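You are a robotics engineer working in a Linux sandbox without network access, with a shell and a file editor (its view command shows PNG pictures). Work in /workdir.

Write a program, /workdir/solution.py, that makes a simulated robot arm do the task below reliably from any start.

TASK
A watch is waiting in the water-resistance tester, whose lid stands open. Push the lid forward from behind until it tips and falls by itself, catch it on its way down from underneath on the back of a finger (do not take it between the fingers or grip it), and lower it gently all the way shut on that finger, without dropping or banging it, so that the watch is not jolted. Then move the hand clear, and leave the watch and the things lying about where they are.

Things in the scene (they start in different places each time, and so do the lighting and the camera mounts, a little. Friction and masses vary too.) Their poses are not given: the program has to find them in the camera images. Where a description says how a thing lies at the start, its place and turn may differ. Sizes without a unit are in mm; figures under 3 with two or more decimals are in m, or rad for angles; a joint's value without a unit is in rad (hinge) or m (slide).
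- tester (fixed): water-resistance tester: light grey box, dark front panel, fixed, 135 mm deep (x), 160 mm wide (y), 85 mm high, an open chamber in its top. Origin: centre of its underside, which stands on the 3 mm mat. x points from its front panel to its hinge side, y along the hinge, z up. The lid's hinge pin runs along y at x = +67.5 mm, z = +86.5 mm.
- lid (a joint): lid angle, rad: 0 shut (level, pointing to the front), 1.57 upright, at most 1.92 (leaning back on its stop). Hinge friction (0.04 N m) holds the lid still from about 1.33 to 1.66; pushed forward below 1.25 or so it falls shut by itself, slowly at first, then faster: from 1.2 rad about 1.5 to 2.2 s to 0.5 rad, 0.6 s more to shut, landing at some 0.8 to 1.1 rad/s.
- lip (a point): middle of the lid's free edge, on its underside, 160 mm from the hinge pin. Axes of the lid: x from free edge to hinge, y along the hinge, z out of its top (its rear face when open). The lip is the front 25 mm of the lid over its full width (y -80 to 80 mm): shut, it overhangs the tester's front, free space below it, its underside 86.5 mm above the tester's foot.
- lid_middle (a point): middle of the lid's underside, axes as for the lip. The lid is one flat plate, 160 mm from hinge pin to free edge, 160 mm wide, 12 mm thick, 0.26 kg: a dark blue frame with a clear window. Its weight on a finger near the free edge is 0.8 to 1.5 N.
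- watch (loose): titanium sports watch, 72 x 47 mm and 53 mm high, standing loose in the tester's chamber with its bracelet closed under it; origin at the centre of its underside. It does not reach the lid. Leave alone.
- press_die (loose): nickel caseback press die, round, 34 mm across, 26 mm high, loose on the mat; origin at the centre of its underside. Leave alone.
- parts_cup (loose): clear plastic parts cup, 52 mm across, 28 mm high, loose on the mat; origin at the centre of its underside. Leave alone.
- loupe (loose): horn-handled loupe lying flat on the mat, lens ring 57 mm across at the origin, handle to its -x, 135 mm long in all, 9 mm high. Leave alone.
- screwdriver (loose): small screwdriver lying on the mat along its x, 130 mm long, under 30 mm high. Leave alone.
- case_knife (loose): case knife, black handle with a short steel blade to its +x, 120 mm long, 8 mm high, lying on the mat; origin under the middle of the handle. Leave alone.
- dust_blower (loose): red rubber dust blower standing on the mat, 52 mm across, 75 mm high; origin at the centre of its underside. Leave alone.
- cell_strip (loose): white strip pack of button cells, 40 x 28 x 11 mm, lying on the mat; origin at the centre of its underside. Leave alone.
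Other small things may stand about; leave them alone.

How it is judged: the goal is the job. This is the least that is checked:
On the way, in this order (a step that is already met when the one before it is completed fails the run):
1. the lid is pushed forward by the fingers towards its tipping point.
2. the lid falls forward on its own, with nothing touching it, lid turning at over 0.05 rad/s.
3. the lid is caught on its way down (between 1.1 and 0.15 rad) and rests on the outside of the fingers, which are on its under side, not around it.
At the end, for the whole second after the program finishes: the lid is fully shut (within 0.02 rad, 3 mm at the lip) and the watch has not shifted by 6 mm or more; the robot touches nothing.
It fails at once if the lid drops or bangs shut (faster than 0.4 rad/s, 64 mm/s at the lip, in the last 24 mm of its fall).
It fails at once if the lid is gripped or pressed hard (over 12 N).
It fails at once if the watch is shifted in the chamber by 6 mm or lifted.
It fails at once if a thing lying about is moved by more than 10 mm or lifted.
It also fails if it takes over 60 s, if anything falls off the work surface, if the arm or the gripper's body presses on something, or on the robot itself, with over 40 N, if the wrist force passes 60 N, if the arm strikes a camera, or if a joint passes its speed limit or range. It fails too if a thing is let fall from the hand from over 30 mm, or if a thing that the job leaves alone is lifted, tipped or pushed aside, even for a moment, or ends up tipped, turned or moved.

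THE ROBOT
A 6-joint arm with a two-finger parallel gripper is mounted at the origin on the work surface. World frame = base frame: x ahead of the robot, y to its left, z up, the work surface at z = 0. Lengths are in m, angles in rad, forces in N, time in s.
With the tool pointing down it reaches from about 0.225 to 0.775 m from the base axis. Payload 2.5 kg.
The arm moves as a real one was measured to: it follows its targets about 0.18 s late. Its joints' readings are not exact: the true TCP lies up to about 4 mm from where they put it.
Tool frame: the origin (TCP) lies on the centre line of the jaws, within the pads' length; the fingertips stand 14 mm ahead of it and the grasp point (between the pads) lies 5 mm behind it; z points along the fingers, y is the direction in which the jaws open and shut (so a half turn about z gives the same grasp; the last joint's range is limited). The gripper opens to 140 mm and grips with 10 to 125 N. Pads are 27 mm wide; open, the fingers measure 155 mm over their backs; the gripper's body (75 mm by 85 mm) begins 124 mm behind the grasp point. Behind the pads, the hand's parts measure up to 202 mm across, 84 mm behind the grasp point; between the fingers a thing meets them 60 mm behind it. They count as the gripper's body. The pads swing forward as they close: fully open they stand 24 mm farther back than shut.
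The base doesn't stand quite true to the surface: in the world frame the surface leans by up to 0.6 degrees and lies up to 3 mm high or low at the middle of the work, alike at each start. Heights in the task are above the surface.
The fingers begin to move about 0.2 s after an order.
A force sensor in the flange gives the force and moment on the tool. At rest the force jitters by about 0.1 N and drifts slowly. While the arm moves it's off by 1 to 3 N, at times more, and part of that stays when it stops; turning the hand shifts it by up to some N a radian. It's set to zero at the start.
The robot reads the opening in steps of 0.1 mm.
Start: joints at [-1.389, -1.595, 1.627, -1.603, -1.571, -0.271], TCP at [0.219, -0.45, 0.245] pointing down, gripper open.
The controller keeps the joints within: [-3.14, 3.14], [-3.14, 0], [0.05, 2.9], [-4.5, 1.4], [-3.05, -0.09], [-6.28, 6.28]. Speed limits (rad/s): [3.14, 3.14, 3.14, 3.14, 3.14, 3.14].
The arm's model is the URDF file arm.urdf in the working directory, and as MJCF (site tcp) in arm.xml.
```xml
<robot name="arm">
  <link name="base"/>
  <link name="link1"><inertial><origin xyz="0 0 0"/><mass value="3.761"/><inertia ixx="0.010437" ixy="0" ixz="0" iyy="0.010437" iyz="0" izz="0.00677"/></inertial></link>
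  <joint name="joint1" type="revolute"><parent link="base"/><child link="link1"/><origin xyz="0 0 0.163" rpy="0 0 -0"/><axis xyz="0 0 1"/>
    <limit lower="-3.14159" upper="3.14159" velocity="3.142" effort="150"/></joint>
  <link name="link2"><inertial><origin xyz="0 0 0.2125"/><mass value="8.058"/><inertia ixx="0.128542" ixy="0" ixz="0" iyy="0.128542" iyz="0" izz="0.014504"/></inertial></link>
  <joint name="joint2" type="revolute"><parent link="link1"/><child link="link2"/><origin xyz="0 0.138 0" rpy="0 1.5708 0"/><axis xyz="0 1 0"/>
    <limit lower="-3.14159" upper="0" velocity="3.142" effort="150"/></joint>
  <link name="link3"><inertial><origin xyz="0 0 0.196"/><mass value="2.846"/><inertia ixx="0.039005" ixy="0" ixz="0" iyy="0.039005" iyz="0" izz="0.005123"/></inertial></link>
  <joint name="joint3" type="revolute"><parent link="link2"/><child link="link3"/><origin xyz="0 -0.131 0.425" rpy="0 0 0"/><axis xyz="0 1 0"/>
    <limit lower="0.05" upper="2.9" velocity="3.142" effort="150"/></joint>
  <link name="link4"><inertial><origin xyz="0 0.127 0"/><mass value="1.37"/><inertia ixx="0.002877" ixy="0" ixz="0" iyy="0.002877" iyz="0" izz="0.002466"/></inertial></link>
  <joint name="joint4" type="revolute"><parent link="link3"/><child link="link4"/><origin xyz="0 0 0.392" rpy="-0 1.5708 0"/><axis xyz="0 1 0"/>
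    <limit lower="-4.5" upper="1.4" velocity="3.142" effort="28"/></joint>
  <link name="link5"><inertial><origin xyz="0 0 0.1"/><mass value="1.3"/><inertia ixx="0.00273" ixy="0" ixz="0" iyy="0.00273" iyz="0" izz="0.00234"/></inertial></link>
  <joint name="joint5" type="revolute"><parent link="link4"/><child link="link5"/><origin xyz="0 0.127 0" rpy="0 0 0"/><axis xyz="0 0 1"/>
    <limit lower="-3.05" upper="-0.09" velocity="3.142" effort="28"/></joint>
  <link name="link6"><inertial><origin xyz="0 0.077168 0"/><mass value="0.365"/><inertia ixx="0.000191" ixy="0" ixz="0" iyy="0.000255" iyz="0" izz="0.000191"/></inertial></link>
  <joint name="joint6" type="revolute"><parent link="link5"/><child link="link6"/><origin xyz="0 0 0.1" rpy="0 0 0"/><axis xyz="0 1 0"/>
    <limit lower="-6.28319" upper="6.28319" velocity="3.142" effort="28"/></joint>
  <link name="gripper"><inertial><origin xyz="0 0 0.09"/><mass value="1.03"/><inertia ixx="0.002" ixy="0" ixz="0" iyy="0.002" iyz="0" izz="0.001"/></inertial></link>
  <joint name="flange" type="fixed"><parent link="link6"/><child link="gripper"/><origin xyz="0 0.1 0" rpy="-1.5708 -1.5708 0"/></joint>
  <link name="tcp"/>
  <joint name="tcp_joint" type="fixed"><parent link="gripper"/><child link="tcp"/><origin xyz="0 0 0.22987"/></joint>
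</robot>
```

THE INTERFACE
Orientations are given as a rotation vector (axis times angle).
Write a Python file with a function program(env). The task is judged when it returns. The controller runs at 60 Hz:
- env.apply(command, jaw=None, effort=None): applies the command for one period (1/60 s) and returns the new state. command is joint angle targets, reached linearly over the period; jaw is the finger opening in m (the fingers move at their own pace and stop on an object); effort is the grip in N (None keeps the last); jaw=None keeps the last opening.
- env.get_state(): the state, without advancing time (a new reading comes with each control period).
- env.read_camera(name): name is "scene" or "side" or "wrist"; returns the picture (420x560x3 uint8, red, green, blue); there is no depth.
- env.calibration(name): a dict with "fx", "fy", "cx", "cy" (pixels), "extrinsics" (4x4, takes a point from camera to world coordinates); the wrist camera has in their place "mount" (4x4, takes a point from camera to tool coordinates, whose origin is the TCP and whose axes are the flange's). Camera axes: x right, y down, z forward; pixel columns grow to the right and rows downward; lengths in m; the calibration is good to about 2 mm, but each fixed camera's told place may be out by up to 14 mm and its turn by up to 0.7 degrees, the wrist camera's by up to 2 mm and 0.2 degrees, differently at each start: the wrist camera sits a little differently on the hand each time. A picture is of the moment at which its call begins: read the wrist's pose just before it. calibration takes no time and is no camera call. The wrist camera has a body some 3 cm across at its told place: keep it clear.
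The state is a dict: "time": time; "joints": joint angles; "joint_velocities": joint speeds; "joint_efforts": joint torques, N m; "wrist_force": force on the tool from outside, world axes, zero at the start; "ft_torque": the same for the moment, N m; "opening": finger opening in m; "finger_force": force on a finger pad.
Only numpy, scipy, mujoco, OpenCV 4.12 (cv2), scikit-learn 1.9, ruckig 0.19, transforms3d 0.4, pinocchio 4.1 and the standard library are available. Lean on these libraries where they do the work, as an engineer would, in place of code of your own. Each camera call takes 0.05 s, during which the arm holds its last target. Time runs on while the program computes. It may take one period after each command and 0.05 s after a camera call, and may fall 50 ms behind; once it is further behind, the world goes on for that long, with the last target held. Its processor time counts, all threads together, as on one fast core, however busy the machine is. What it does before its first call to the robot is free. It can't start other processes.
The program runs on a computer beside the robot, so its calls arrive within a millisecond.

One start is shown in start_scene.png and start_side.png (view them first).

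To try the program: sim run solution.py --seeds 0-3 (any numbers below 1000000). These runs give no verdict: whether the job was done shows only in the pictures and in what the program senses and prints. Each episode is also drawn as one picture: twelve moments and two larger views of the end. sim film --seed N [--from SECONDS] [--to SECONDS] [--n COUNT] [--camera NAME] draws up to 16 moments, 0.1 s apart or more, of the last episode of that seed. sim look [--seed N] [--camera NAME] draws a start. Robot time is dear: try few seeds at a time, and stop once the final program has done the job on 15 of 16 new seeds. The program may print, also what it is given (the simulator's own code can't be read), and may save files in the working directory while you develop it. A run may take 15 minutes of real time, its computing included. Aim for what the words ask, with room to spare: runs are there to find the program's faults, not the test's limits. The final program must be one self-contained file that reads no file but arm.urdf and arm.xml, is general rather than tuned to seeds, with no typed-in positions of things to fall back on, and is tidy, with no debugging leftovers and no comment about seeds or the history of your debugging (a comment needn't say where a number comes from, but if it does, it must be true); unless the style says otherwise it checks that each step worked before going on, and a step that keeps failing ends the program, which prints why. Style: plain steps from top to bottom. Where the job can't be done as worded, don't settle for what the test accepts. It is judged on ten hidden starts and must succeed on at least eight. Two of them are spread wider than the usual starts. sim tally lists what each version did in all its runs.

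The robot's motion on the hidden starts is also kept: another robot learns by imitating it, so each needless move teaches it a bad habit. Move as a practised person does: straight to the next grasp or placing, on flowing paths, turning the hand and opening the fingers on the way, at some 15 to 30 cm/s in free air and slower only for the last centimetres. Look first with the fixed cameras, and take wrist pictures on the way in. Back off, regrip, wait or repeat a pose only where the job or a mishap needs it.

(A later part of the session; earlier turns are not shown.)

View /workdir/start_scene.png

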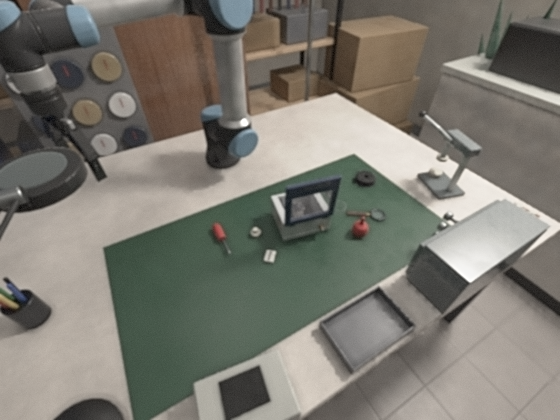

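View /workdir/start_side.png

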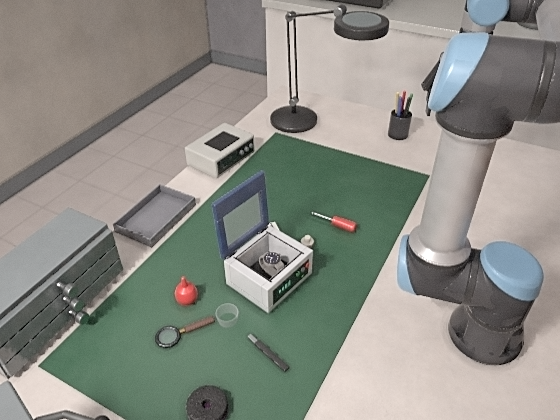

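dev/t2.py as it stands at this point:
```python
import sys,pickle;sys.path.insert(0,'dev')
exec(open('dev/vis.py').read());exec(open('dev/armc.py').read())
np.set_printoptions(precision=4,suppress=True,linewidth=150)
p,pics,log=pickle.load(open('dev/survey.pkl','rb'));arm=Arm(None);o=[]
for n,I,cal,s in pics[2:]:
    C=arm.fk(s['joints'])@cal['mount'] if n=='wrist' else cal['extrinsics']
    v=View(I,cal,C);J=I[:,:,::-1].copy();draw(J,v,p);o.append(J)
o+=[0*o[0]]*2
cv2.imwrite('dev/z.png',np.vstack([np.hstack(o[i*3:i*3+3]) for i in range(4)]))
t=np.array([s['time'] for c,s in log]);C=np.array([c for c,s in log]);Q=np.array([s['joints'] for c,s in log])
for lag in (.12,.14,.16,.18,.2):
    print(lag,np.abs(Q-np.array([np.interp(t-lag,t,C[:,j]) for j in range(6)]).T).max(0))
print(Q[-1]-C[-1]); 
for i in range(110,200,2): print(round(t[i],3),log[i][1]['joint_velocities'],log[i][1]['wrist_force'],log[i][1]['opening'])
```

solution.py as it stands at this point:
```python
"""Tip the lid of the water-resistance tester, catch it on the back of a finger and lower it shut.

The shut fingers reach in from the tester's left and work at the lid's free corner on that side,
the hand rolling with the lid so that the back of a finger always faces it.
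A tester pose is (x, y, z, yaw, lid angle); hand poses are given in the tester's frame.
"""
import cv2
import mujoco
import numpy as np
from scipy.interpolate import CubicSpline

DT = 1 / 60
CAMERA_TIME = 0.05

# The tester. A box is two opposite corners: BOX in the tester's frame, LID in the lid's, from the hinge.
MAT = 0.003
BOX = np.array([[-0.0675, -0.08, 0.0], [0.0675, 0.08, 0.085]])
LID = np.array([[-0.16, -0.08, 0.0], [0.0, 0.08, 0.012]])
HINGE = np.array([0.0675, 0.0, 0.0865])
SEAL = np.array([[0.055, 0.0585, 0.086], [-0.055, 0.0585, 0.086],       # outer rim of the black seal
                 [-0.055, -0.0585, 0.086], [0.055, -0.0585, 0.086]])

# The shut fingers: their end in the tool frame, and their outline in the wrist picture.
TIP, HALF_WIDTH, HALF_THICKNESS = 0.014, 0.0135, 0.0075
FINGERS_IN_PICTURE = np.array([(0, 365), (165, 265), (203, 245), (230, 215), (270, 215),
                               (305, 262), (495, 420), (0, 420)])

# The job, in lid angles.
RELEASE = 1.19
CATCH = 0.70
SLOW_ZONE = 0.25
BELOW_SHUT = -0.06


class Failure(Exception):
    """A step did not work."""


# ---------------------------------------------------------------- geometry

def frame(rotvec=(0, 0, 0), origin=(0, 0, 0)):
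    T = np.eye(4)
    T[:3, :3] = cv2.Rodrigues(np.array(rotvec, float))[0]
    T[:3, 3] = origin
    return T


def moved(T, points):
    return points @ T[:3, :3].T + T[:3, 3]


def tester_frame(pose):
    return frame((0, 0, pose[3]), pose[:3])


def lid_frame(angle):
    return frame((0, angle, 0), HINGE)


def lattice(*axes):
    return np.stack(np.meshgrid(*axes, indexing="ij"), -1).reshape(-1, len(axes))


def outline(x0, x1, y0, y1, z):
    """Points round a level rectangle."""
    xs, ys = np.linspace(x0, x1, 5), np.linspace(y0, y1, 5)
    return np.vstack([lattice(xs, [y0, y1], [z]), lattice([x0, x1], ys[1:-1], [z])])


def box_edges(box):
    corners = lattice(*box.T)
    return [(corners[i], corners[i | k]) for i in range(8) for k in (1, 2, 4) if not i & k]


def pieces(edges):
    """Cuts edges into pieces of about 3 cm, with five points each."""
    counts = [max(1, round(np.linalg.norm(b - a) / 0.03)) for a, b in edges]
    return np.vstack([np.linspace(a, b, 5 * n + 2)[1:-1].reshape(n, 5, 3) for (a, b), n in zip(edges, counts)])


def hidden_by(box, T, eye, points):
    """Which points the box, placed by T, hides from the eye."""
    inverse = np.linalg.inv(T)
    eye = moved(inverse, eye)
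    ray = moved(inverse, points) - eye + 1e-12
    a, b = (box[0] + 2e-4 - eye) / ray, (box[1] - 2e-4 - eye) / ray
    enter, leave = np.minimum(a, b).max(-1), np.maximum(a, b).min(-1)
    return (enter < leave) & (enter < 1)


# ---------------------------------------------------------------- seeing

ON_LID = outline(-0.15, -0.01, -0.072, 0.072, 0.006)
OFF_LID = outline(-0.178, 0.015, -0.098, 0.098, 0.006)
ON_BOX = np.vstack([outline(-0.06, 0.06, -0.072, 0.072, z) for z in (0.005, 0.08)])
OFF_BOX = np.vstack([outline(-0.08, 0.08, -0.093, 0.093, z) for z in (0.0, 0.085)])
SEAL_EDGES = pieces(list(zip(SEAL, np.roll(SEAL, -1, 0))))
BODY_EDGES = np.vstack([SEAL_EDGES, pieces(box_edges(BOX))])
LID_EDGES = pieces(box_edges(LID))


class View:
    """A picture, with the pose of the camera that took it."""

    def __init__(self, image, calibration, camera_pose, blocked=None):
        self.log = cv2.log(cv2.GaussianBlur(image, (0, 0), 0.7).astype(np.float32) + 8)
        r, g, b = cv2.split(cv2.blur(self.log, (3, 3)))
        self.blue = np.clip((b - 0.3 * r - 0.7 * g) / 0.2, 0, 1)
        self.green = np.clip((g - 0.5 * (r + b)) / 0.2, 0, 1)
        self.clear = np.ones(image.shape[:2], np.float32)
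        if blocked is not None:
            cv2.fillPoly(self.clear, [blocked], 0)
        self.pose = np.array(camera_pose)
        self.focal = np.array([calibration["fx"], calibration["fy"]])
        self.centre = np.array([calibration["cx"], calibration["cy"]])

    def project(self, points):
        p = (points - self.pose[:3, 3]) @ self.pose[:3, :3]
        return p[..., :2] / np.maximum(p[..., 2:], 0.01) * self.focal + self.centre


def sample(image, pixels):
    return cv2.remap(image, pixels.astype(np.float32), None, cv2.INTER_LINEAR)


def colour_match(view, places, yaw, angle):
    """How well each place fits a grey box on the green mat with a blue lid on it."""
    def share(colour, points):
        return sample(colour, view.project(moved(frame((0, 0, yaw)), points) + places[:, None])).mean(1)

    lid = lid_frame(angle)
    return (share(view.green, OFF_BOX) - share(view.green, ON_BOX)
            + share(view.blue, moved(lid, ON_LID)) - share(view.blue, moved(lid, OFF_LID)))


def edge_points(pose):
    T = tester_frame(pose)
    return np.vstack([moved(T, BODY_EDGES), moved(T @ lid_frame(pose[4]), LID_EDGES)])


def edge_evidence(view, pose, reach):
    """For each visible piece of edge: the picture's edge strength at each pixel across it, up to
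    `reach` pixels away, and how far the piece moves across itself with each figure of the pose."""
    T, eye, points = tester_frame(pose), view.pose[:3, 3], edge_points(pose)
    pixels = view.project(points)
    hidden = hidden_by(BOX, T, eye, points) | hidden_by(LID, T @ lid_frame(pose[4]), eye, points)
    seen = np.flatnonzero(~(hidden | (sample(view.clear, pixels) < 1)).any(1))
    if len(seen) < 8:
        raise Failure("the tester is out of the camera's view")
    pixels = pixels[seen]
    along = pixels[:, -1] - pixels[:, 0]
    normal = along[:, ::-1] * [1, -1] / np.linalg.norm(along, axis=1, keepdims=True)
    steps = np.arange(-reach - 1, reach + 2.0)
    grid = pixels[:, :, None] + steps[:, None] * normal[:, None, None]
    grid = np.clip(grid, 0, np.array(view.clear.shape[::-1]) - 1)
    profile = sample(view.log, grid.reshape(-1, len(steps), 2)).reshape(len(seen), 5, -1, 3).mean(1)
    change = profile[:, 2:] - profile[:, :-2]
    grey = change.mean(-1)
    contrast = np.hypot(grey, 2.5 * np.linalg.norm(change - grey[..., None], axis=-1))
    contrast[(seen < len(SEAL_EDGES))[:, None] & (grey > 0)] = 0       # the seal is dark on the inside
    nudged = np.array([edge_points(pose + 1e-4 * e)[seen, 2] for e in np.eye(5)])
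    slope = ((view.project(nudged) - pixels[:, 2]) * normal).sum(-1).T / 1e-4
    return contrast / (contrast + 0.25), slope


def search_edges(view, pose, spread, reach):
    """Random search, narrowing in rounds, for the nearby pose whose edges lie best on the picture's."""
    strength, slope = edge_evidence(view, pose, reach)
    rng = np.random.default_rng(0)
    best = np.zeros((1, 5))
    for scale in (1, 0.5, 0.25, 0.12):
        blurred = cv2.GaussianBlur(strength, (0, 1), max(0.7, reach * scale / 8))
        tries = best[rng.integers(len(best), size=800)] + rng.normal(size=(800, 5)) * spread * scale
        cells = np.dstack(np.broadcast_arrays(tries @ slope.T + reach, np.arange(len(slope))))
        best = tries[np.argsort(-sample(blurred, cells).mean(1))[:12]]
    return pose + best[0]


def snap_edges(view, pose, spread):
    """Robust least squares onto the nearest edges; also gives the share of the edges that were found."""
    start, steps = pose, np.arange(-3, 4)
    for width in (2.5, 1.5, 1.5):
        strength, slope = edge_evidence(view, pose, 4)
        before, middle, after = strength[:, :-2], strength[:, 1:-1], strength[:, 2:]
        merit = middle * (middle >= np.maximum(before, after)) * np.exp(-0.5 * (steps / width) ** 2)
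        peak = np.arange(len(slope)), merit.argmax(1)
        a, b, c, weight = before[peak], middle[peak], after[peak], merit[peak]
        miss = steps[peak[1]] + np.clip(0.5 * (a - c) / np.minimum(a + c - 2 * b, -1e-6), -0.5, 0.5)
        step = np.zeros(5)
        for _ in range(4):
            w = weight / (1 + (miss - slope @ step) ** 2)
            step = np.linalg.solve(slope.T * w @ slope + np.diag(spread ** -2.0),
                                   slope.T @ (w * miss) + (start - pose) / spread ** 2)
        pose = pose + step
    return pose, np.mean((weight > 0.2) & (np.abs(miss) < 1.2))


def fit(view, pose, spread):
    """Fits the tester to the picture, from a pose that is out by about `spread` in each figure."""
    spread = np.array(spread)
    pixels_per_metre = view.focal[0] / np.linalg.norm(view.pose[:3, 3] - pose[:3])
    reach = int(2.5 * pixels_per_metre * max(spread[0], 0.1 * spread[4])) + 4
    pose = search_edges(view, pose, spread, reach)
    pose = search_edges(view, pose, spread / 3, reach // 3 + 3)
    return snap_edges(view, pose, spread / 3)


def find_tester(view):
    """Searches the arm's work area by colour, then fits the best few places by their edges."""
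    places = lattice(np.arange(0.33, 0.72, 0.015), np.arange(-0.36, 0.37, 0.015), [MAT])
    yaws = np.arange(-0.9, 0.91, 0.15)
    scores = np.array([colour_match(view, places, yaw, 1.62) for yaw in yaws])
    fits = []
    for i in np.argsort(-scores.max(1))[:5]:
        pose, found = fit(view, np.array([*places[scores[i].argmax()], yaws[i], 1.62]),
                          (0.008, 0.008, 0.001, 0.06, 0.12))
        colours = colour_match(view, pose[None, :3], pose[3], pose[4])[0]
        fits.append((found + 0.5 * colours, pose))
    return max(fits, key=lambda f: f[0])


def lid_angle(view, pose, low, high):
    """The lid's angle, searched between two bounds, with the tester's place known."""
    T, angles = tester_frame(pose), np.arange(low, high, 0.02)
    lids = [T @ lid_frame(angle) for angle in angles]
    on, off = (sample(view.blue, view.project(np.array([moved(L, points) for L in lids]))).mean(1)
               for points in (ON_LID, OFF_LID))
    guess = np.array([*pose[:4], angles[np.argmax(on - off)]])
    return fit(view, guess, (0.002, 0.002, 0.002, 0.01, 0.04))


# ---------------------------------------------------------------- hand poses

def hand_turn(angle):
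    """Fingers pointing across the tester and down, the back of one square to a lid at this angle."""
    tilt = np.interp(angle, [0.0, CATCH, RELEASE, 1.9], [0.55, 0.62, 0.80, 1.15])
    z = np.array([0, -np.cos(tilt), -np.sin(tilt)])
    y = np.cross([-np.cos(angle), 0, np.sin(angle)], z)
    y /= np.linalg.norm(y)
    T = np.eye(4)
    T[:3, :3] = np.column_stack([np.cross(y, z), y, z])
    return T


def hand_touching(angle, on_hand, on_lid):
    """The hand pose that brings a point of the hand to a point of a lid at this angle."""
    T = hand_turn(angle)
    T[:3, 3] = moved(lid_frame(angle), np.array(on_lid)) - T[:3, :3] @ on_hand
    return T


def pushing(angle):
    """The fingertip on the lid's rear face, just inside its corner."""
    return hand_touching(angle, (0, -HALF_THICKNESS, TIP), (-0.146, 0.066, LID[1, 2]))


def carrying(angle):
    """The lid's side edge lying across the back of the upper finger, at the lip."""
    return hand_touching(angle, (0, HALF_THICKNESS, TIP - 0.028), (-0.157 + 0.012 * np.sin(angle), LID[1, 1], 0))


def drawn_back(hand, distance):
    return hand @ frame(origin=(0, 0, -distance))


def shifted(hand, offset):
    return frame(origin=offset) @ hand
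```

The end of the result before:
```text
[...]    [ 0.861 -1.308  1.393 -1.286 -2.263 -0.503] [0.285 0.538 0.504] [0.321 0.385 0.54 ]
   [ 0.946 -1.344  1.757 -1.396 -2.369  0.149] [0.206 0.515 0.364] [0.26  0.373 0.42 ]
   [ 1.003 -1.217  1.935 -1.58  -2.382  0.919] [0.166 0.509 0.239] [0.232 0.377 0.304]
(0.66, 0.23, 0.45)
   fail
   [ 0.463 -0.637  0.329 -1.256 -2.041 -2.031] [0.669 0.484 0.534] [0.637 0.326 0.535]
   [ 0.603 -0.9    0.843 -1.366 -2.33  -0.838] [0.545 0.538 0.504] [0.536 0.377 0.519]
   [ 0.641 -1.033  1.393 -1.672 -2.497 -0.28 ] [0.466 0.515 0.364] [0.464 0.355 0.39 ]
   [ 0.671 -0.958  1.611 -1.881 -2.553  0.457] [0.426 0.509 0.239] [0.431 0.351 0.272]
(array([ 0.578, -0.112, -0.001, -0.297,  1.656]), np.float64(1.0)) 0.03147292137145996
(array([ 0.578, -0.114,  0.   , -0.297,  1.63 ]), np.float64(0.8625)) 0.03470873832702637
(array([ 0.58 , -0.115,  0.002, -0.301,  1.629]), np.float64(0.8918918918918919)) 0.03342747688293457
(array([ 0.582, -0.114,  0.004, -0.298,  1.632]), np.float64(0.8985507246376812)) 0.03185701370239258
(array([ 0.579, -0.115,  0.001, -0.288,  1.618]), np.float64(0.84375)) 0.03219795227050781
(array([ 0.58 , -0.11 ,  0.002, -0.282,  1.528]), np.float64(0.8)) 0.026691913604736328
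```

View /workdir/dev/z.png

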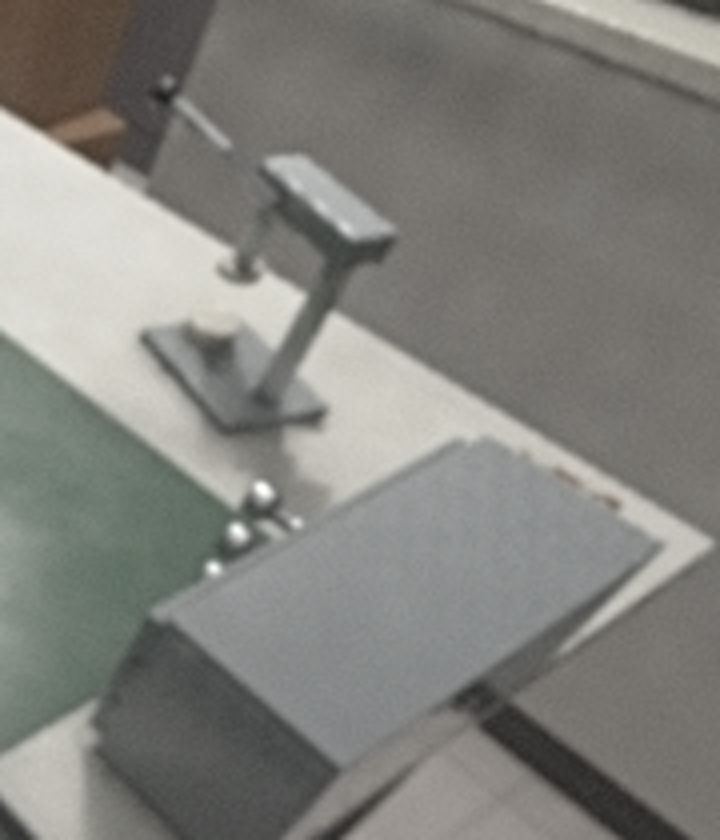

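```bash
cd /workdir; python3 - <<'E'
s=open('solution.py').read()
s=s[:s.index('# ---------------------------------------------------------------- hand poses')]
s+='''# ---------------------------------------------------------------- hand poses

class Hand:
    """Hand poses at the lid's corner. `lean` moves the wrist towards the tester's front while the lid
    is high and `steepen` points the fingers further down: both keep the wrist within reach."""

    def __init__(self, lean, steepen):
        self.lean, self.steepen = lean, steepen

    def touching(self, angle, on_hand, on_lid):
        """Brings a point of the hand to a point of a lid at this angle, a finger's back facing the lid."""
        tilt = np.interp(angle, [0, CATCH, RELEASE, 1.9], [0.55, 0.62, 0.80, 1.0]) + self.steepen
        lean = np.interp(angle, [0, RELEASE], [0, self.lean])
        z = moved(frame((0, -lean, 0)), np.array([0, -np.cos(tilt), -np.sin(tilt)]))
        y = np.cross([-np.cos(angle), 0, np.sin(angle)], z)
        y /= np.linalg.norm(y)
        T = np.eye(4)
        T[:3, :3] = np.column_stack([np.cross(y, z), y, z])
        T[:3, 3] = moved(lid_frame(angle), np.array(on_lid)) - T[:3, :3] @ on_hand
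        return T

    def pushing(self, angle):
        """The end of a finger against the lid's rear face, just inside its corner."""
        T = self.touching(angle, (0, 0, TIP), (-0.145, 0.065, 0))
        back = lattice(np.linspace(-HALF_WIDTH, HALF_WIDTH, 7), [-HALF_THICKNESS], TIP - np.arange(0, 0.04, 0.002))
        lid = lid_frame(angle)
        x, y, z = moved(np.linalg.inv(lid) @ T, back).T
        lowest = z[(x > LID[0, 0]) & (y < LID[1, 1])].min()
        return shifted(T, (LID[1, 2] - lowest) * lid[:3, 2])

    def carrying(self, angle):
        """The side edge of the lip lying across the back of the upper finger, 28 mm from its tip."""
        return self.touching(angle, (0, HALF_THICKNESS, TIP - 0.028), (-0.157 + 0.012 * np.sin(angle), LID[1, 1], 0))


def drawn_back(T, distance):
    return T @ frame(origin=(0, 0, -distance))


def shifted(T, offset):
    return frame(origin=offset) @ T


def between(A, B, share):
    """The pose this share of the straight way from A to B."""
    turn = cv2.Rodrigues(B[:3, :3] @ A[:3, :3].T)[0][:, 0]
    T = frame(share * turn) @ A
    T[:3, 3] = A[:3, 3] + share * (B[:3, 3] - A[:3, 3])
    return T


def distance(A, B):
    return np.linalg.norm(A[:3, 3] - B[:3, 3])


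# ---------------------------------------------------------------- the arm

class Arm:
    """Follows a joint spline through timed hand poses; it can be replanned, and can look, on the way."""

    def __init__(self, env):
        self.model = mujoco.MjModel.from_xml_path("arm.xml")
        self.data = mujoco.MjData(self.model)
        self.env = env
        self.clock = 0.0
        self.path = CubicSpline([0, DT], [env.get_state()["joints"]] * 2)

    def target(self, ahead=0.0, order=0):
        return self.path(min(self.clock + ahead, self.path.x[-1]), order)

    def forward(self, q):
        self.data.qpos[:] = q
        mujoco.mj_kinematics(self.model, self.data)
        T = frame(origin=self.data.site("tcp").xpos)
        T[:3, :3] = self.data.site("tcp").xmat.reshape(3, 3)
        return T

    def inverse(self, T, q):
        jacobian = np.zeros((6, 6))
        low, high = self.model.jnt_range.T
        for _ in range(30):
            now = self.forward(q)
            error = np.r_[T[:3, 3] - now[:3, 3], cv2.Rodrigues(T[:3, :3] @ now[:3, :3].T)[0][:, 0]]
            if np.abs(error).max() < 1e-4:
                return q
            mujoco.mj_comPos(self.model, self.data)
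            mujoco.mj_jacSite(self.model, self.data, jacobian[:3], jacobian[3:], self.model.site("tcp").id)
            step = np.linalg.solve(jacobian.T @ jacobian + 1e-4 * np.eye(6), jacobian.T @ error)
            q = np.clip(q + step * min(1, 0.4 / np.abs(step).max()), low + 0.05, high - 0.05)
        raise Failure("the tester is out of the arm's reach")

    def solve(self, pose, hands):
        """The present joint targets, then those of each hand pose in turn."""
        joints = [self.target()]
        for T in hands:
            joints.append(self.inverse(tester_frame(pose) @ T, joints[-1]))
        return np.array(joints)

    def plan(self, pose, route):
        """Goes on from the present motion through the (time, hand pose) pairs still ahead, to rest."""
        times, hands = zip(*[(t, T) for t, T in route if t > self.clock + 0.15])
        self.path = CubicSpline([self.clock, *times], self.solve(pose, hands),
                                bc_type=((1, self.target(order=1)), (1, np.zeros(6))))

    def step(self, ahead=0.0):
        self.clock += DT
        return self.env.apply(self.target(ahead), jaw=0.0, effort=20)

    def run(self, until=None):
        """Follows the plan up to a time, or to its end; stops at a force the lid cannot account for."""
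        recent = deque(maxlen=15)
        while self.clock < (self.path.x[-1] if until is None else until):
            recent.append(np.array(self.step()["wrist_force"]))
            if np.linalg.norm(recent[-1] - recent[0]) > 15:
                raise Failure("the hand ran into something")

    def look(self):
        """A wrist picture. The target is held meanwhile, so it is first set half that time ahead."""
        self.step(CAMERA_TIME / 4)
        tool = self.forward(self.step(CAMERA_TIME / 2)["joints"])
        image, calibration = self.env.read_camera("wrist"), self.env.calibration("wrist")
        self.clock += CAMERA_TIME
        return View(image, calibration, tool @ calibration["mount"], FINGERS_IN_PICTURE)


# ---------------------------------------------------------------- the steps

def locate_tester(env):
    """The tester's pose from the fixed cameras: their mean if they agree, else the better fit."""
    fits = []
    for name in ("side", "scene"):
        calibration = env.calibration(name)
        fits.append(find_tester(View(env.read_camera(name), calibration, calibration["extrinsics"])))
    (_, other), (score, pose) = sorted(fits, key=lambda f: f[0])
    if score < 0.7:
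        raise Failure("the fixed cameras do not show the tester")
    if np.linalg.norm(pose[:2] - other[:2]) < 0.06 and abs(pose[3] - other[3]) < 0.15:
        pose = (pose + other) / 2
    return pose


def timed(start, legs):
    """Turns (duration, hand pose) legs into (time, hand pose) pairs."""
    durations, hands = zip(*legs)
    return list(zip(start + np.cumsum(durations), hands))


def way_in(hand, start, angle):
    """From the start, straight to above the tester and on over the lid to behind its corner."""
    behind = drawn_back(hand.pushing(angle + 0.17), 0.06)
    above = between(frame((np.pi, 0, 0)), behind, 0.45)
    above[:3, 3] = (-0.04, -0.03, 0.32)
    duration = distance(start, above) / TRAVEL_SPEED
    return [(0.35 * duration + 0.35, between(start, above, 0.35)),
            (0.35 * duration, between(start, above, 0.7)),
            (0.3 * duration, above),
            (1.0, behind)]


def tip_and_catch(hand, angle, release):
    """Down behind the lid, push it past its tipping point, slip round its corner and under it."""
    return [(0.55, hand.pushing(angle + 0.11)),
            (0.30, hand.pushing(angle - 0.03)),
            (0.15 + max(angle - 0.03 - release, 0.05) / 0.65, hand.pushing(release + 0.015)),
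            (0.28, drawn_back(hand.pushing(release - 0.03), 0.038)),
            (0.27, drawn_back(hand.carrying(CATCH + 0.12), 0.045)),
            (0.40, hand.carrying(CATCH))]


def lower_and_leave(hand):
    """Down along the lid's arc, slowly at the end, on past shut, then out from under the lip and up."""
    angles = [CATCH, 0.60, 0.46, 0.33, 0.22, 0.14, 0.07, 0.0, BELOW_SHUT]
    speeds = [0.20, 0.34, 0.35, 0.29, 0.21, 0.17, 0.15, 0.15]
    legs = [((a - b) / speed, hand.carrying(b)) for a, b, speed in zip(angles, angles[1:], speeds)]
    free = hand.carrying(BELOW_SHUT - 0.03)
    return legs + [(0.35, shifted(drawn_back(free, 0.015), (-0.008, 0, 0))),
                   (0.35, shifted(drawn_back(free, 0.055), (-0.015, 0, 0.005))),
                   (0.75, shifted(drawn_back(hand.carrying(0), 0.06), (0.0, 0, 0.08)))]


def choose_hand(arm, pose, start):
    """The flattest hand with which the elbow is neither stretched out nor folded up."""
    choices = []
    for steepen, lean in lattice([0, 0.1, 0.2, 0.3], [0.3, 0.5, 0.7]):
        hand = Hand(lean, steepen)
        legs = way_in(hand, start, pose[4]) + tip_and_catch(hand, pose[4], RELEASE) + [(0, hand.carrying(BELOW_SHUT))]
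        try:
            elbow = arm.solve(pose, [T for _, T in legs])[:, 2]
        except Failure:
            continue
        room = min(elbow.min() - 0.6, 2.6 - elbow.max())
        if room > 0:
            return hand
        choices.append((room, hand))
    if not choices:
        raise Failure("the tester is out of the arm's reach")
    return max(choices, key=lambda c: c[0])[1]


def refine(arm, pose, spread):
    """The tester's pose from a wrist picture; a poor picture is taken again."""
    for _ in range(3):
        better, found = fit(arm.look(), pose, spread)
        if found > 0.55:
            return better
        spread = 1.3 * np.array(spread)
    raise Failure("the wrist camera does not show the tester where it should be")


def await_lid(arm, pose):
    """Watches the lid until it lies still on the finger or stands still above it; gives the pose then."""
    history, deadline = [], arm.clock + 8
    while arm.clock < deadline:
        seen, found = lid_angle(arm.look(), pose, -0.05, 1.95)
        if found < 0.5:
            continue
        history.append(seen[4])
        if len(history) > 1 and abs(seen[4] - history[-2]) < 0.015 and abs(seen[4] - CATCH) < 0.1:
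            return seen
        if len(history) > 20 and abs(seen[4] - history[-20]) < 0.015 and seen[4] > RELEASE - 0.1:
            return seen
        if len(history) > 2 and max(history[-3:]) < CATCH - 0.2:
            raise Failure("the lid fell past the finger")
    raise Failure("the lid was not seen to land on the finger")


def close_tester(env):
    arm = Arm(env)

    # Find the tester with the fixed cameras.
    pose = locate_tester(env)
    start = np.linalg.inv(tester_frame(pose)) @ arm.forward(arm.target())
    hand = choose_hand(arm, pose, start)

    # Travel to the lid, shutting the fingers and correcting the route from two wrist pictures.
    approach = timed(arm.clock, way_in(hand, start, pose[4]))
    arrival = approach[-1][0]
    arm.plan(pose, approach + timed(arrival, tip_and_catch(hand, pose[4], RELEASE)))
    for lead, spread in ((0.85, (0.012, 0.012, 0.003, 0.04, 0.06)), (0.15, (0.004, 0.004, 0.003, 0.015, 0.03))):
        arm.run(arrival - lead)
        pose = refine(arm, pose, spread)
        arm.plan(pose, [(arrival, way_in(hand, start, pose[4])[-1][1])]
                 + timed(arrival, tip_and_catch(hand, pose[4], RELEASE)))

    # Tip the lid and catch it. If it stays up, go round it again and push it further.
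    for attempt in range(3):
        arm.run()
        pose = await_lid(arm, pose)
        if pose[4] < CATCH + 0.1:
            break
        if attempt == 2:
            raise Failure("the lid does not fall when pushed")
        print("The lid stayed up: pushing it again.")
        back = [(0.6, drawn_back(hand.carrying(CATCH + 0.12), 0.06)),
                (0.3 + 0.8 * (pose[4] - CATCH), way_in(hand, start, pose[4])[-1][1])]
        arm.plan(pose, timed(arm.clock, back + tip_and_catch(hand, pose[4], RELEASE - 0.05 * (attempt + 1))))

    # Lower the lid shut and move clear.
    arm.plan(pose, timed(arm.clock, lower_and_leave(hand)))
    arm.run()

    # See that it is shut.
    for _ in range(3):
        seen, found = lid_angle(arm.look(), pose, -0.05, 1.0)
        if found > 0.5 and abs(seen[4]) < 0.03:
            print("The lid is shut.")
            return
    raise Failure(f"the lid is not seen shut (its angle reads {seen[4]:.2f} rad)")


def program(env):
    try:
        close_tester(env)
    except Failure as failure:
        print("Stopped:", failure)
'''
s=s.replace('import cv2\n','from collections import deque\n\nimport cv2\n',1).replace('SLOW_ZONE = 0.25\n','').replace('CAMERA_TIME = 0.05\n','CAMERA_TIME = 0.05\nTRAVEL_SPEED = 0.28\n')
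open('solution.py','w').write(s)
E
cat > dev/mock.py <<'E'
import sys,pickle,time;sys.path[:0]=['dev','.']
from solution import *
import solution as S
from scipy.optimize import minimize
np.set_printoptions(precision=3,suppress=True,linewidth=170)
def lagged(C,t,d,a,b):
    X=np.array([np.interp(t-d,t,C[:,j]) for j in range(6)]).T
    from scipy.signal import lfilter
    for tau in (a,b):
        k=DT/(abs(tau)+DT);X=lfilter([k],[1,k-1],X-X[0],axis=0)+X[0]
    return X
p,pics,log=pickle.load(open('dev/survey.pkl','rb'))
t=np.array([s['time'] for c,s in log]);C=np.array([c for c,s in log]);Q=np.array([s['joints'] for c,s in log])
tt=np.arange(t[0],t[-1],DT);idx=np.searchsorted(t,tt+1e-4)-1
r=minimize(lambda x:np.abs(lagged(C[idx],tt,*x)[np.searchsorted(tt,t[:-1]-1e-4)]-Q[:-1]).mean(),[.05,.1,.03],method='Nelder-Mead');LAG=r.x;print(LAG,r.fun)
class Env:
    def __init__(s):s.C=[]
    def get_state(s):return {'joints':np.array([-1.389,-1.595,1.627,-1.603,-1.571,-0.271])}
    def apply(s,c,**k):s.C.append(c);return {'wrist_force':np.zeros(3)}
F=np.vstack([lattice(np.linspace(-.0135,.0135,7),[-.0075,0,.0075],TIP-np.arange(0,.065,.002)),lattice(np.linspace(-.019,.019,5),np.linspace(-.028,.028,7),TIP-np.arange(.064,.1,.006))])
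def sdf(P,B):
    d=np.maximum(B[0]-P,P-B[1]);return (np.linalg.norm(np.maximum(d,0),axis=1)+np.minimum(d.max(1),0)).min()
def trial(P,th0,err=(0,0,0),b=.15,fr=.04,verbose=False):
    env=Env();arm=Arm(env);pose=np.array([P[0],P[1],.003,P[2],th0]);start=np.linalg.inv(tester_frame(pose))@arm.forward(arm.target())
    t0=time.time();hand=choose_hand(arm,pose,start);t0=time.time()-t0
    ap=timed(0,way_in(hand,start,th0));rt=timed(ap[-1][0],tip_and_catch(hand,th0,RELEASE));arm.plan(pose,ap+rt);arm.run();tc=arm.clock;arm.run(tc+1.2)
    arm.plan(pose,timed(arm.clock,lower_and_leave(hand)));arm.run();arm.run(arm.clock+.3)
    C=np.array(env.C);t=np.arange(1,len(C)+1)*DT;Q=lagged(C,t,*LAG);H=[];lamp=9
    for q in Q:
        T=arm.forward(q);H.append(shifted(np.linalg.inv(tester_frame(pose))@T,err));lamp=min(lamp,np.linalg.norm(moved(T,np.array([.073,.018,-.21]))[:2]-[.5,-.473]))
    H=np.array(H);v=np.linalg.norm(np.gradient(H[:,:3,3],DT,axis=0),axis=1)
    th=th0;rows=[]
    for i,T in enumerate(H):
        W=moved(T,F);tq=.204*np.cos(th)-.0153*np.sin(th);new=max(0,th-max(tq-fr,0)/b*DT);k=0
        L=moved(np.linalg.inv(lid_frame(new)),W);m=(L[:,0]>-.16)&(L[:,1]<.08)&(L[:,2]>0)&(L[:,2]<.012)
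        if m.any():
            z=L[m]
            if t[i]<rt[2][0]+.45: new-=((.012-z[:,2])/-z[:,0]).max();k=1
            else: new+=(z[:,2]/-z[:,0]).max();k=-1
        rows.append((t[i],new,(new-th)/DT,k,sdf(L,LID),sdf(W,BOX),v[i]));th=new
    R=np.array(rows);ir=np.flatnonzero(R[:,3]==1)[-1];ic=np.flatnonzero(R[:,3]==-1)[0];i0=np.flatnonzero(R[:,3]==1)[0]
    mid=R[ir+14:ic-10,4]
    print(P,th0,'hand',hand.lean,hand.steepen,'%.2fs'%t0,'elbow %.2f %.2f q4 %.1f q5 %.2f qd %.2f vmax %.2f lamp %.3f | pre %.0f rel %.3f catch %.2f w %.2f wait %.2f gap %.0f box %.0f last w %.2f T %.1f'%(Q[:,2].min(),Q[:,2].max(),Q[:,3].min(),Q[:,4].min(),np.abs(np.diff(Q,axis=0)).max()*60,v.max(),lamp,1e3*R[:i0-18,4].min(),R[ir,1],R[ic,1],R[ic-1,2],R[ic,0]-tc-.18,1e3*mid.min(),1e3*R[:,5].min(),np.convolve(R[:,2],np.ones(6)/6,'same')[R[:,1]<.15].min(),t[-1]))
    if verbose:
        for i in range(0,len(R),5):print(R[i],H[i,:3,3])
if __name__=='__main__':
    trial((.53,0,0),1.56,verbose=True)
    for P in [(.62,.18,-.3),(.62,-.12,-.3),(.62,.18,.3),(.44,-.12,.3),(.44,.18,-.3),(.66,.23,-.45),(.66,-.16,-.45),(.40,-.16,.45),(.40,0,.45),(.4,.23,.45),(.66,.23,.45)]:
        try:trial(P,1.66)
        except Failure as e:print(P,e)
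    for e in ((.004,0,0),(-.004,0,0),(0,.004,0),(0,-.004,0),(0,0,-.004),(0,0,.004)):trial((.53,0,0),1.45,e,b=.135,fr=.035)
E
python3 dev/mock.py
```

```text
[0.052 0.085 0.032] 7.322322038413825e-05
(0.53, 0, 0) 1.56 hand 0.3 0.0 0.02s elbow 1.32 1.87 q4 -1.9 q5 -2.48 qd 2.43 vmax 0.29 lamp 0.165 | pre 18 rel 1.215 catch 0.70 w -0.70 wait 0.50 gap 8 box 5 last w -0.21 T 11.9
[0.017 1.56  0.    0.    0.497 0.453 0.   ] [-0.311 -0.449  0.242]
[0.1   1.56  0.    0.    0.497 0.453 0.004] [-0.311 -0.449  0.243]
[0.183 1.56  0.    0.    0.496 0.452 0.026] [-0.311 -0.448  0.243]
[0.267 1.56  0.    0.    0.493 0.449 0.059] [-0.309 -0.446  0.243]
[0.35  1.56  0.    0.    0.487 0.443 0.095] [-0.305 -0.44   0.245]
[0.433 1.56  0.    0.    0.478 0.436 0.129] [-0.3   -0.433  0.246]
[0.517 1.56  0.    0.    0.467 0.426 0.16 ] [-0.293 -0.423  0.248]
[0.6   1.56  0.    0.    0.454 0.414 0.186] [-0.285 -0.411  0.251]
[0.683 1.56  0.    0.    0.439 0.401 0.208] [-0.276 -0.398  0.253]
[0.767 1.56  0.    0.    0.422 0.386 0.226] [-0.266 -0.383  0.256]
[0.85  1.56  0.    0.    0.402 0.371 0.24 ] [-0.256 -0.367  0.259]
[0.933 1.56  0.    0.    0.38  0.355 0.25 ] [-0.245 -0.35   0.262]
[1.017 1.56  0.    0.    0.359 0.338 0.258] [-0.234 -0.332  0.265]
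[1.1   1.56  0.    0.    0.338 0.32  0.263] [-0.222 -0.314  0.268]
[1.183 1.56  0.    0.    0.317 0.303 0.267] [-0.211 -0.295  0.271]
[1.267 1.56  0.    0.    0.296 0.286 0.271] [-0.199 -0.277  0.274]
[1.35  1.56  0.    0.    0.276 0.27  0.275] [-0.186 -0.258  0.277]
[1.433 1.56  0.    0.    0.257 0.254 0.278] [-0.174 -0.239  0.28 ]
[1.517 1.56  0.    0.    0.24  0.241 0.282] [-0.161 -0.219  0.284]
[1.6   1.56  0.    0.    0.224 0.229 0.285] [-0.149 -0.2    0.288]
[1.683 1.56  0.    0.    0.21  0.219 0.287] [-0.136 -0.18   0.292]
[1.767 1.56  0.    0.    0.197 0.212 0.289] [-0.123 -0.16   0.296]
[1.85  1.56  0.    0.    0.18  0.208 0.289] [-0.111 -0.14   0.301]
[1.933 1.56  0.    0.    0.163 0.206 0.287] [-0.098 -0.12   0.305]
[2.017 1.56  0.    0.    0.148 0.207 0.283] [-0.086 -0.1    0.309]
[2.1   1.56  0.    0.    0.135 0.21  0.278] [-0.073 -0.081  0.313]
[2.183 1.56  0.    0.    0.125 0.213 0.272] [-0.061 -0.062  0.316]
[2.267 1.56  0.    0.    0.115 0.215 0.266] [-0.048 -0.044  0.318]
[2.35  1.56  0.    0.    0.105 0.216 0.261] [-0.035 -0.026  0.32 ]
[2.433 1.56  0.    0.    0.095 0.217 0.258] [-0.022 -0.009  0.32 ]
[2.517 1.56  0.    0.    0.084 0.216 0.255] [-0.008  0.007  0.32 ]
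[2.6   1.56  0.    0.    0.074 0.215 0.25 ] [0.006 0.023 0.319]
[2.683 1.56  0.    0.    0.064 0.214 0.244] [0.02  0.038 0.318]
[2.767 1.56  0.    0.    0.056 0.211 0.234] [0.034 0.052 0.315]
[2.85  1.56  0.    0.    0.048 0.208 0.22 ] [0.047 0.065 0.312]
[2.933 1.56  0.    0.    0.043 0.205 0.202] [0.059 0.078 0.309]
[3.017 1.56  0.    0.    0.04  0.201 0.181] [0.071 0.088 0.304]
[3.1   1.56  0.    0.    0.037 0.196 0.158] [0.081 0.096 0.299]
[3.183 1.56  0.    0.    0.035 0.192 0.136] [0.09  0.102 0.294]
[3.267 1.56  0.    0.    0.033 0.186 0.12 ] [0.097 0.105 0.287]
[3.35  1.56  0.    0.    0.031 0.179 0.116] [0.103 0.105 0.279]
[3.433 1.56  0.    0.    0.028 0.172 0.119] [0.108 0.102 0.271]
[3.517 1.56  0.    0.    0.027 0.164 0.121] [0.111 0.098 0.263]
[3.6   1.56  0.    0.    0.026 0.156 0.117] [0.112 0.091 0.255]
[3.683 1.56  0.    0.    0.024 0.15  0.103] [0.112 0.085 0.249]
[3.767 1.56  0.    0.    0.02  0.144 0.082] [0.11  0.079 0.244]
[3.85  1.56  0.    0.    0.016 0.141 0.063] [0.107 0.076 0.241]
[3.933 1.56  0.    0.    0.011 0.139 0.066] [0.102 0.074 0.24 ]
[4.017 1.56  0.    0.    0.006 0.138 0.079] [0.096 0.073 0.241]
[4.1   1.56  0.    0.    0.001 0.138 0.088] [0.089 0.073 0.242]
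[ 4.183  1.521 -0.591  1.    -0.001  0.137  0.096] [0.082 0.073 0.242]
[ 4.267  1.469 -0.635  1.    -0.001  0.135  0.104] [0.073 0.073 0.24 ]
[ 4.35   1.414 -0.663  1.    -0.001  0.132  0.108] [0.065 0.071 0.237]
[ 4.433  1.358 -0.655  1.    -0.001  0.128  0.104] [0.057 0.07  0.234]
[ 4.517  1.306 -0.59   1.    -0.001  0.125  0.091] [0.049 0.069 0.231]
[ 4.6    1.261 -0.504  1.    -0.001  0.123  0.071] [0.043 0.068 0.229]
[ 4.683  1.229 -0.299  1.    -0.001  0.124  0.062] [0.038 0.069 0.23 ]
[ 4.767  1.214 -0.111  0.     0.     0.128  0.089] [0.034 0.072 0.234]
[ 4.85   1.204 -0.124  0.     0.003  0.136  0.13 ] [0.033 0.077 0.242]
[ 4.933  1.193 -0.138  0.     0.007  0.145  0.142] [0.031 0.083 0.251]
[ 5.017  1.18  -0.153  0.     0.009  0.153  0.132] [0.027 0.091 0.258]
[ 5.1    1.167 -0.171  0.     0.012  0.153  0.182] [0.018 0.099 0.258]
[ 5.183  1.152 -0.19   0.     0.014  0.145  0.261] [0.003 0.105 0.249]
[ 5.267  1.135 -0.211  0.     0.016  0.132  0.29 ] [-0.015  0.108  0.234]
[ 5.35   1.116 -0.234  0.     0.03   0.116  0.26 ] [-0.032  0.107  0.218]
[ 5.433  1.095 -0.26   0.     0.038  0.1    0.211] [-0.043  0.102  0.203]
[ 5.517  1.072 -0.288  0.     0.043  0.087  0.171] [-0.049  0.094  0.19 ]
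[ 5.6    1.047 -0.319  0.     0.043  0.077  0.134] [-0.051  0.086  0.181]
[ 5.683  1.018 -0.353  0.     0.035  0.071  0.086] [-0.05   0.079  0.175]
[ 5.767  0.987 -0.39   0.     0.03   0.068  0.04 ] [-0.05   0.075  0.172]
[ 5.85   0.953 -0.43   0.     0.026  0.066  0.017] [-0.05   0.073  0.17 ]
[ 5.933  0.915 -0.473  0.     0.023  0.066  0.007] [-0.05   0.072  0.17 ]
[ 6.017  0.873 -0.519  0.     0.022  0.065  0.003] [-0.05   0.072  0.17 ]
[ 6.1    0.827 -0.569  0.     0.016  0.065  0.001] [-0.05   0.072  0.169]
[ 6.183  0.777 -0.62   0.     0.01   0.065  0.   ] [-0.05   0.072  0.169]
[ 6.267  0.723 -0.675  0.     0.003  0.065  0.   ] [-0.05   0.072  0.169]
[ 6.35   0.7   -0.    -1.    -0.001  0.065  0.   ] [-0.05   0.072  0.169]
[ 6.433  0.7   -0.    -1.    -0.001  0.065  0.   ] [-0.05   0.072  0.169]
[ 6.517  0.7   -0.    -1.    -0.001  0.065  0.   ] [-0.05   0.072  0.169]
[ 6.6    0.7   -0.    -1.    -0.001  0.065  0.   ] [-0.05   0.072  0.169]
[ 6.683  0.7   -0.    -1.    -0.001  0.065  0.   ] [-0.05   0.072  0.169]
[ 6.767  0.7   -0.    -1.    -0.001  0.065  0.   ] [-0.05   0.072  0.169]
[ 6.85   0.7   -0.    -1.    -0.001  0.065  0.   ] [-0.05   0.072  0.169]
[ 6.933  0.7   -0.002 -1.    -0.001  0.065  0.001] [-0.05   0.072  0.169]
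[ 7.017  0.698 -0.034 -1.    -0.001  0.065  0.006] [-0.05   0.072  0.169]
[ 7.1    0.693 -0.09  -1.    -0.001  0.065  0.014] [-0.05   0.072  0.169]
[ 7.183  0.682 -0.152 -1.    -0.001  0.063  0.023] [-0.051  0.072  0.167]
[ 7.267  0.667 -0.208 -1.    -0.001  0.062  0.032] [-0.053  0.072  0.166]
[ 7.35   0.647 -0.251 -1.    -0.001  0.06   0.038] [-0.055  0.072  0.163]
[ 7.433  0.624 -0.289 -1.    -0.     0.057  0.043] [-0.057  0.072  0.161]
[ 7.517  0.599 -0.311 -1.    -0.001  0.054  0.046] [-0.059  0.072  0.158]
[ 7.6    0.572 -0.327 -1.    -0.001  0.051  0.049] [-0.061  0.072  0.155]
[ 7.683  0.544 -0.338 -1.    -0.001  0.048  0.05 ] [-0.064  0.072  0.151]
[ 7.767  0.516 -0.347 -1.    -0.001  0.045  0.052] [-0.066  0.072  0.148]
[ 7.85   0.486 -0.354 -1.    -0.001  0.041  0.053] [-0.068  0.072  0.144]
[ 7.933  0.457 -0.358 -1.    -0.001  0.037  0.053] [-0.07   0.072  0.14 ]
[ 8.017  0.427 -0.359 -1.    -0.001  0.034  0.054] [-0.072  0.072  0.136]
[ 8.1    0.398 -0.365 -1.    -0.001  0.03   0.053] [-0.074  0.072  0.132]
[ 8.183  0.368 -0.357 -1.    -0.001  0.026  0.052] [-0.076  0.072  0.128]
[ 8.267  0.339 -0.346 -1.    -0.001  0.022  0.051] [-0.078  0.072  0.124]
[ 8.35   0.315 -0.327 -1.    -0.001  0.019  0.049] [-0.08   0.072  0.12 ]
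[ 8.433  0.288 -0.311 -1.    -0.001  0.015  0.046] [-0.081  0.072  0.116]
[ 8.517  0.263 -0.293 -1.    -0.001  0.012  0.044] [-0.082  0.072  0.113]
[ 8.6    0.24  -0.273 -1.    -0.001  0.009  0.041] [-0.083  0.072  0.11 ]
[ 8.683  0.218 -0.245 -1.    -0.001  0.007  0.038] [-0.084  0.072  0.106]
[ 8.767  0.2   -0.238 -1.    -0.001  0.006  0.035] [-0.085  0.072  0.104]
[ 8.85   0.181 -0.221 -1.    -0.001  0.006  0.033] [-0.086  0.072  0.101]
[ 8.933  0.164 -0.199 -1.    -0.001  0.006  0.031] [-0.086  0.072  0.098]
[ 9.017  0.148 -0.19  -1.    -0.001  0.006  0.03 ] [-0.087  0.072  0.096]
[ 9.1    0.133 -0.185 -1.    -0.001  0.006  0.028] [-0.087  0.072  0.093]
[ 9.183  0.118 -0.178 -1.    -0.001  0.006  0.027] [-0.087  0.072  0.091]
[ 9.267  0.104 -0.171 -1.    -0.001  0.006  0.026] [-0.088  0.072  0.089]
[ 9.35   0.09  -0.164 -1.    -0.001  0.006  0.025] [-0.088  0.072  0.087]
[ 9.433  0.077 -0.157 -1.    -0.001  0.007  0.024] [-0.088  0.072  0.085]
[ 9.517  0.059 -0.155 -1.    -0.002  0.007  0.023] [-0.089  0.072  0.083]
[ 9.6    0.046 -0.151 -1.    -0.002  0.008  0.023] [-0.089  0.072  0.081]
[ 9.683  0.033 -0.151 -1.    -0.002  0.008  0.023] [-0.089  0.072  0.079]
[ 9.767  0.021 -0.155 -1.    -0.002  0.008  0.024] [-0.089  0.072  0.077]
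[ 9.85   0.008 -0.157 -1.    -0.001  0.008  0.025] [-0.09   0.072  0.075]
[ 9.933  0.001 -0.168 -1.    -0.     0.008  0.026] [-0.089  0.072  0.073]
[10.017  0.     0.     0.     0.002  0.008  0.027] [-0.089  0.072  0.071]
[10.1    0.     0.     0.     0.003  0.008  0.026] [-0.089  0.072  0.068]
[10.183  0.     0.     0.     0.005  0.008  0.022] [-0.089  0.071  0.066]
[10.267  0.     0.     0.     0.006  0.008  0.019] [-0.089  0.072  0.065]
[10.35   0.     0.     0.     0.007  0.009  0.02 ] [-0.09   0.072  0.064]
[10.433  0.     0.     0.     0.008  0.01   0.029] [-0.091  0.074  0.063]
[10.517  0.     0.     0.     0.009  0.012  0.044] [-0.093  0.076  0.064]
[10.6    0.     0.     0.     0.01   0.014  0.065] [-0.095  0.08   0.065]
[10.683  0.     0.     0.     0.011  0.016  0.088] [-0.097  0.086  0.067]
[10.767  0.     0.     0.     0.012  0.018  0.109] [-0.099  0.093  0.07 ]
[10.85   0.     0.     0.     0.012  0.021  0.123] [-0.101  0.101  0.075]
[10.933  0.     0.     0.     0.013  0.026  0.132] [-0.103  0.109  0.082]
[11.017  0.     0.     0.     0.02   0.031  0.139] [-0.103  0.116  0.091]
[11.1    0.     0.     0.     0.025  0.038  0.147] [-0.103  0.122  0.101]
[11.183  0.     0.     0.     0.033  0.045  0.155] [-0.102  0.126  0.113]
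[11.267  0.     0.     0.     0.041  0.052  0.159] [-0.1    0.128  0.126]
[11.35   0.     0.     0.     0.049  0.06   0.157] [-0.098  0.128  0.139]
[11.433  0.     0.     0.     0.056  0.068  0.147] [-0.096  0.128  0.152]
[11.517  0.     0.     0.     0.064  0.076  0.127] [-0.094  0.127  0.163]
[11.6    0.     0.     0.     0.071  0.083  0.098] [-0.092  0.125  0.172]
[11.683  0.     0.     0.     0.075  0.088  0.059] [-0.091  0.124  0.178]
[11.767  0.     0.     0.     0.078  0.091  0.027] [-0.09   0.124  0.182]
[11.85   0.     0.     0.     0.079  0.092  0.011] [-0.09   0.123  0.183]
[11.933  0.     0.     0.     0.08   0.092  0.005] [-0.09   0.123  0.184]
(0.62, 0.18, -0.3) the tester is out of the arm's reach
(0.62, -0.12, -0.3) 1.66 hand 0.3 0.0 0.01s elbow 0.84 1.63 q4 -1.7 q5 -2.46 qd 2.35 vmax 0.29 lamp 0.120 | pre 18 rel 1.213 catch 0.70 w -0.69 wait 0.44 gap 9 box 5 last w -0.21 T 12.0
(0.62, 0.18, 0.3) 1.66 hand 0.3 0.0 0.01s elbow 0.93 1.71 q4 -1.9 q5 -2.51 qd 2.34 vmax 0.29 lamp 0.167 | pre 18 rel 1.212 catch 0.70 w -0.69 wait 0.45 gap 9 box 5 last w -0.21 T 12.8
(0.44, -0.12, 0.3) 1.66 hand 0.5 0.3 0.14s elbow 1.63 2.63 q4 -2.7 q5 -2.28 qd 3.26 vmax 0.29 lamp 0.177 | pre 15 rel 1.217 catch 0.70 w -0.69 wait 0.50 gap 4 box 3 last w -0.21 T 11.6
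(0.44, 0.18, -0.3) 1.66 hand 0.3 0.0 0.02s elbow 0.86 1.79 q4 -1.6 q5 -2.22 qd 2.09 vmax 0.30 lamp 0.208 | pre 18 rel 1.213 catch 0.70 w -0.69 wait 0.44 gap 8 box 5 last w -0.21 T 12.6
(0.66, 0.23, -0.45) the tester is out of the arm's reach
(0.66, -0.16, -0.45) 1.66 hand 0.5 0.0 0.02s elbow 0.78 1.63 q4 -1.9 q5 -2.48 qd 2.77 vmax 0.29 lamp 0.103 | pre 16 rel 1.214 catch 0.70 w -0.69 wait 0.47 gap 5 box 5 last w -0.21 T 12.0
(0.4, -0.16, 0.45) the tester is out of the arm's reach
(0.4, 0, 0.45) 1.66 hand 0.3 0.0 0.01s elbow 1.63 2.59 q4 -2.3 q5 -2.57 qd 2.55 vmax 0.29 lamp 0.192 | pre 17 rel 1.209 catch 0.70 w -0.69 wait 0.40 gap 10 box 5 last w -0.21 T 11.9
(0.4, 0.23, 0.45) 1.66 hand 0.3 0.0 0.01s elbow 1.44 1.93 q4 -1.9 q5 -2.43 qd 2.44 vmax 0.29 lamp 0.214 | pre 18 rel 1.212 catch 0.70 w -0.70 wait 0.45 gap 9 box 5 last w -0.21 T 12.6
(0.66, 0.23, 0.45) 1.66 hand 0.3 0.0 0.02s elbow 0.79 1.71 q4 -2.0 q5 -2.55 qd 2.25 vmax 0.30 lamp 0.163 | pre 17 rel 1.213 catch 0.70 w -0.69 wait 0.45 gap 9 box 5 last w -0.21 T 13.0
(0.53, 0, 0) 1.45 hand 0.3 0.0 0.01s elbow 1.34 1.87 q4 -1.9 q5 -2.48 qd 2.43 vmax 0.29 lamp 0.167 | pre 20 rel 1.244 catch 0.72 w -0.78 wait 0.37 gap 7 box 2 last w -0.21 T 11.8
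(0.53, 0, 0) 1.45 hand 0.3 0.0 0.02s elbow 1.34 1.87 q4 -1.9 q5 -2.48 qd 2.43 vmax 0.29 lamp 0.167 | pre 17 rel 1.197 catch 0.68 w -0.83 wait 0.09 gap 11 box 9 last w -0.21 T 11.8
(0.53, 0, 0) 1.45 hand 0.3 0.0 0.02s elbow 1.34 1.87 q4 -1.9 q5 -2.48 qd 2.43 vmax 0.29 lamp 0.167 | pre 19 rel 1.219 catch 0.69 w -0.81 wait 0.22 gap 10 box 5 last w -0.21 T 11.8
(0.53, 0, 0) 1.45 hand 0.3 0.0 0.01s elbow 1.34 1.87 q4 -1.9 q5 -2.48 qd 2.43 vmax 0.29 lamp 0.167 | pre 19 rel 1.219 catch 0.71 w -0.78 wait 0.19 gap 9 box 5 last w -0.19 T 11.8
(0.53, 0, 0) 1.45 hand 0.3 0.0 0.01s elbow 1.34 1.87 q4 -1.9 q5 -2.48 qd 2.43 vmax 0.29 lamp 0.167 | pre 18 rel 1.212 catch 0.68 w -0.82 wait 0.17 gap 9 box 5 last w -0.23 T 11.8
(0.53, 0, 0) 1.45 hand 0.3 0.0 0.01s elbow 1.34 1.87 q4 -1.9 q5 -2.48 qd 2.43 vmax 0.29 lamp 0.167 | pre 19 rel 1.228 catch 0.72 w -0.77 wait 0.24 gap 9 box 6 last w -0.18 T 11.8
```

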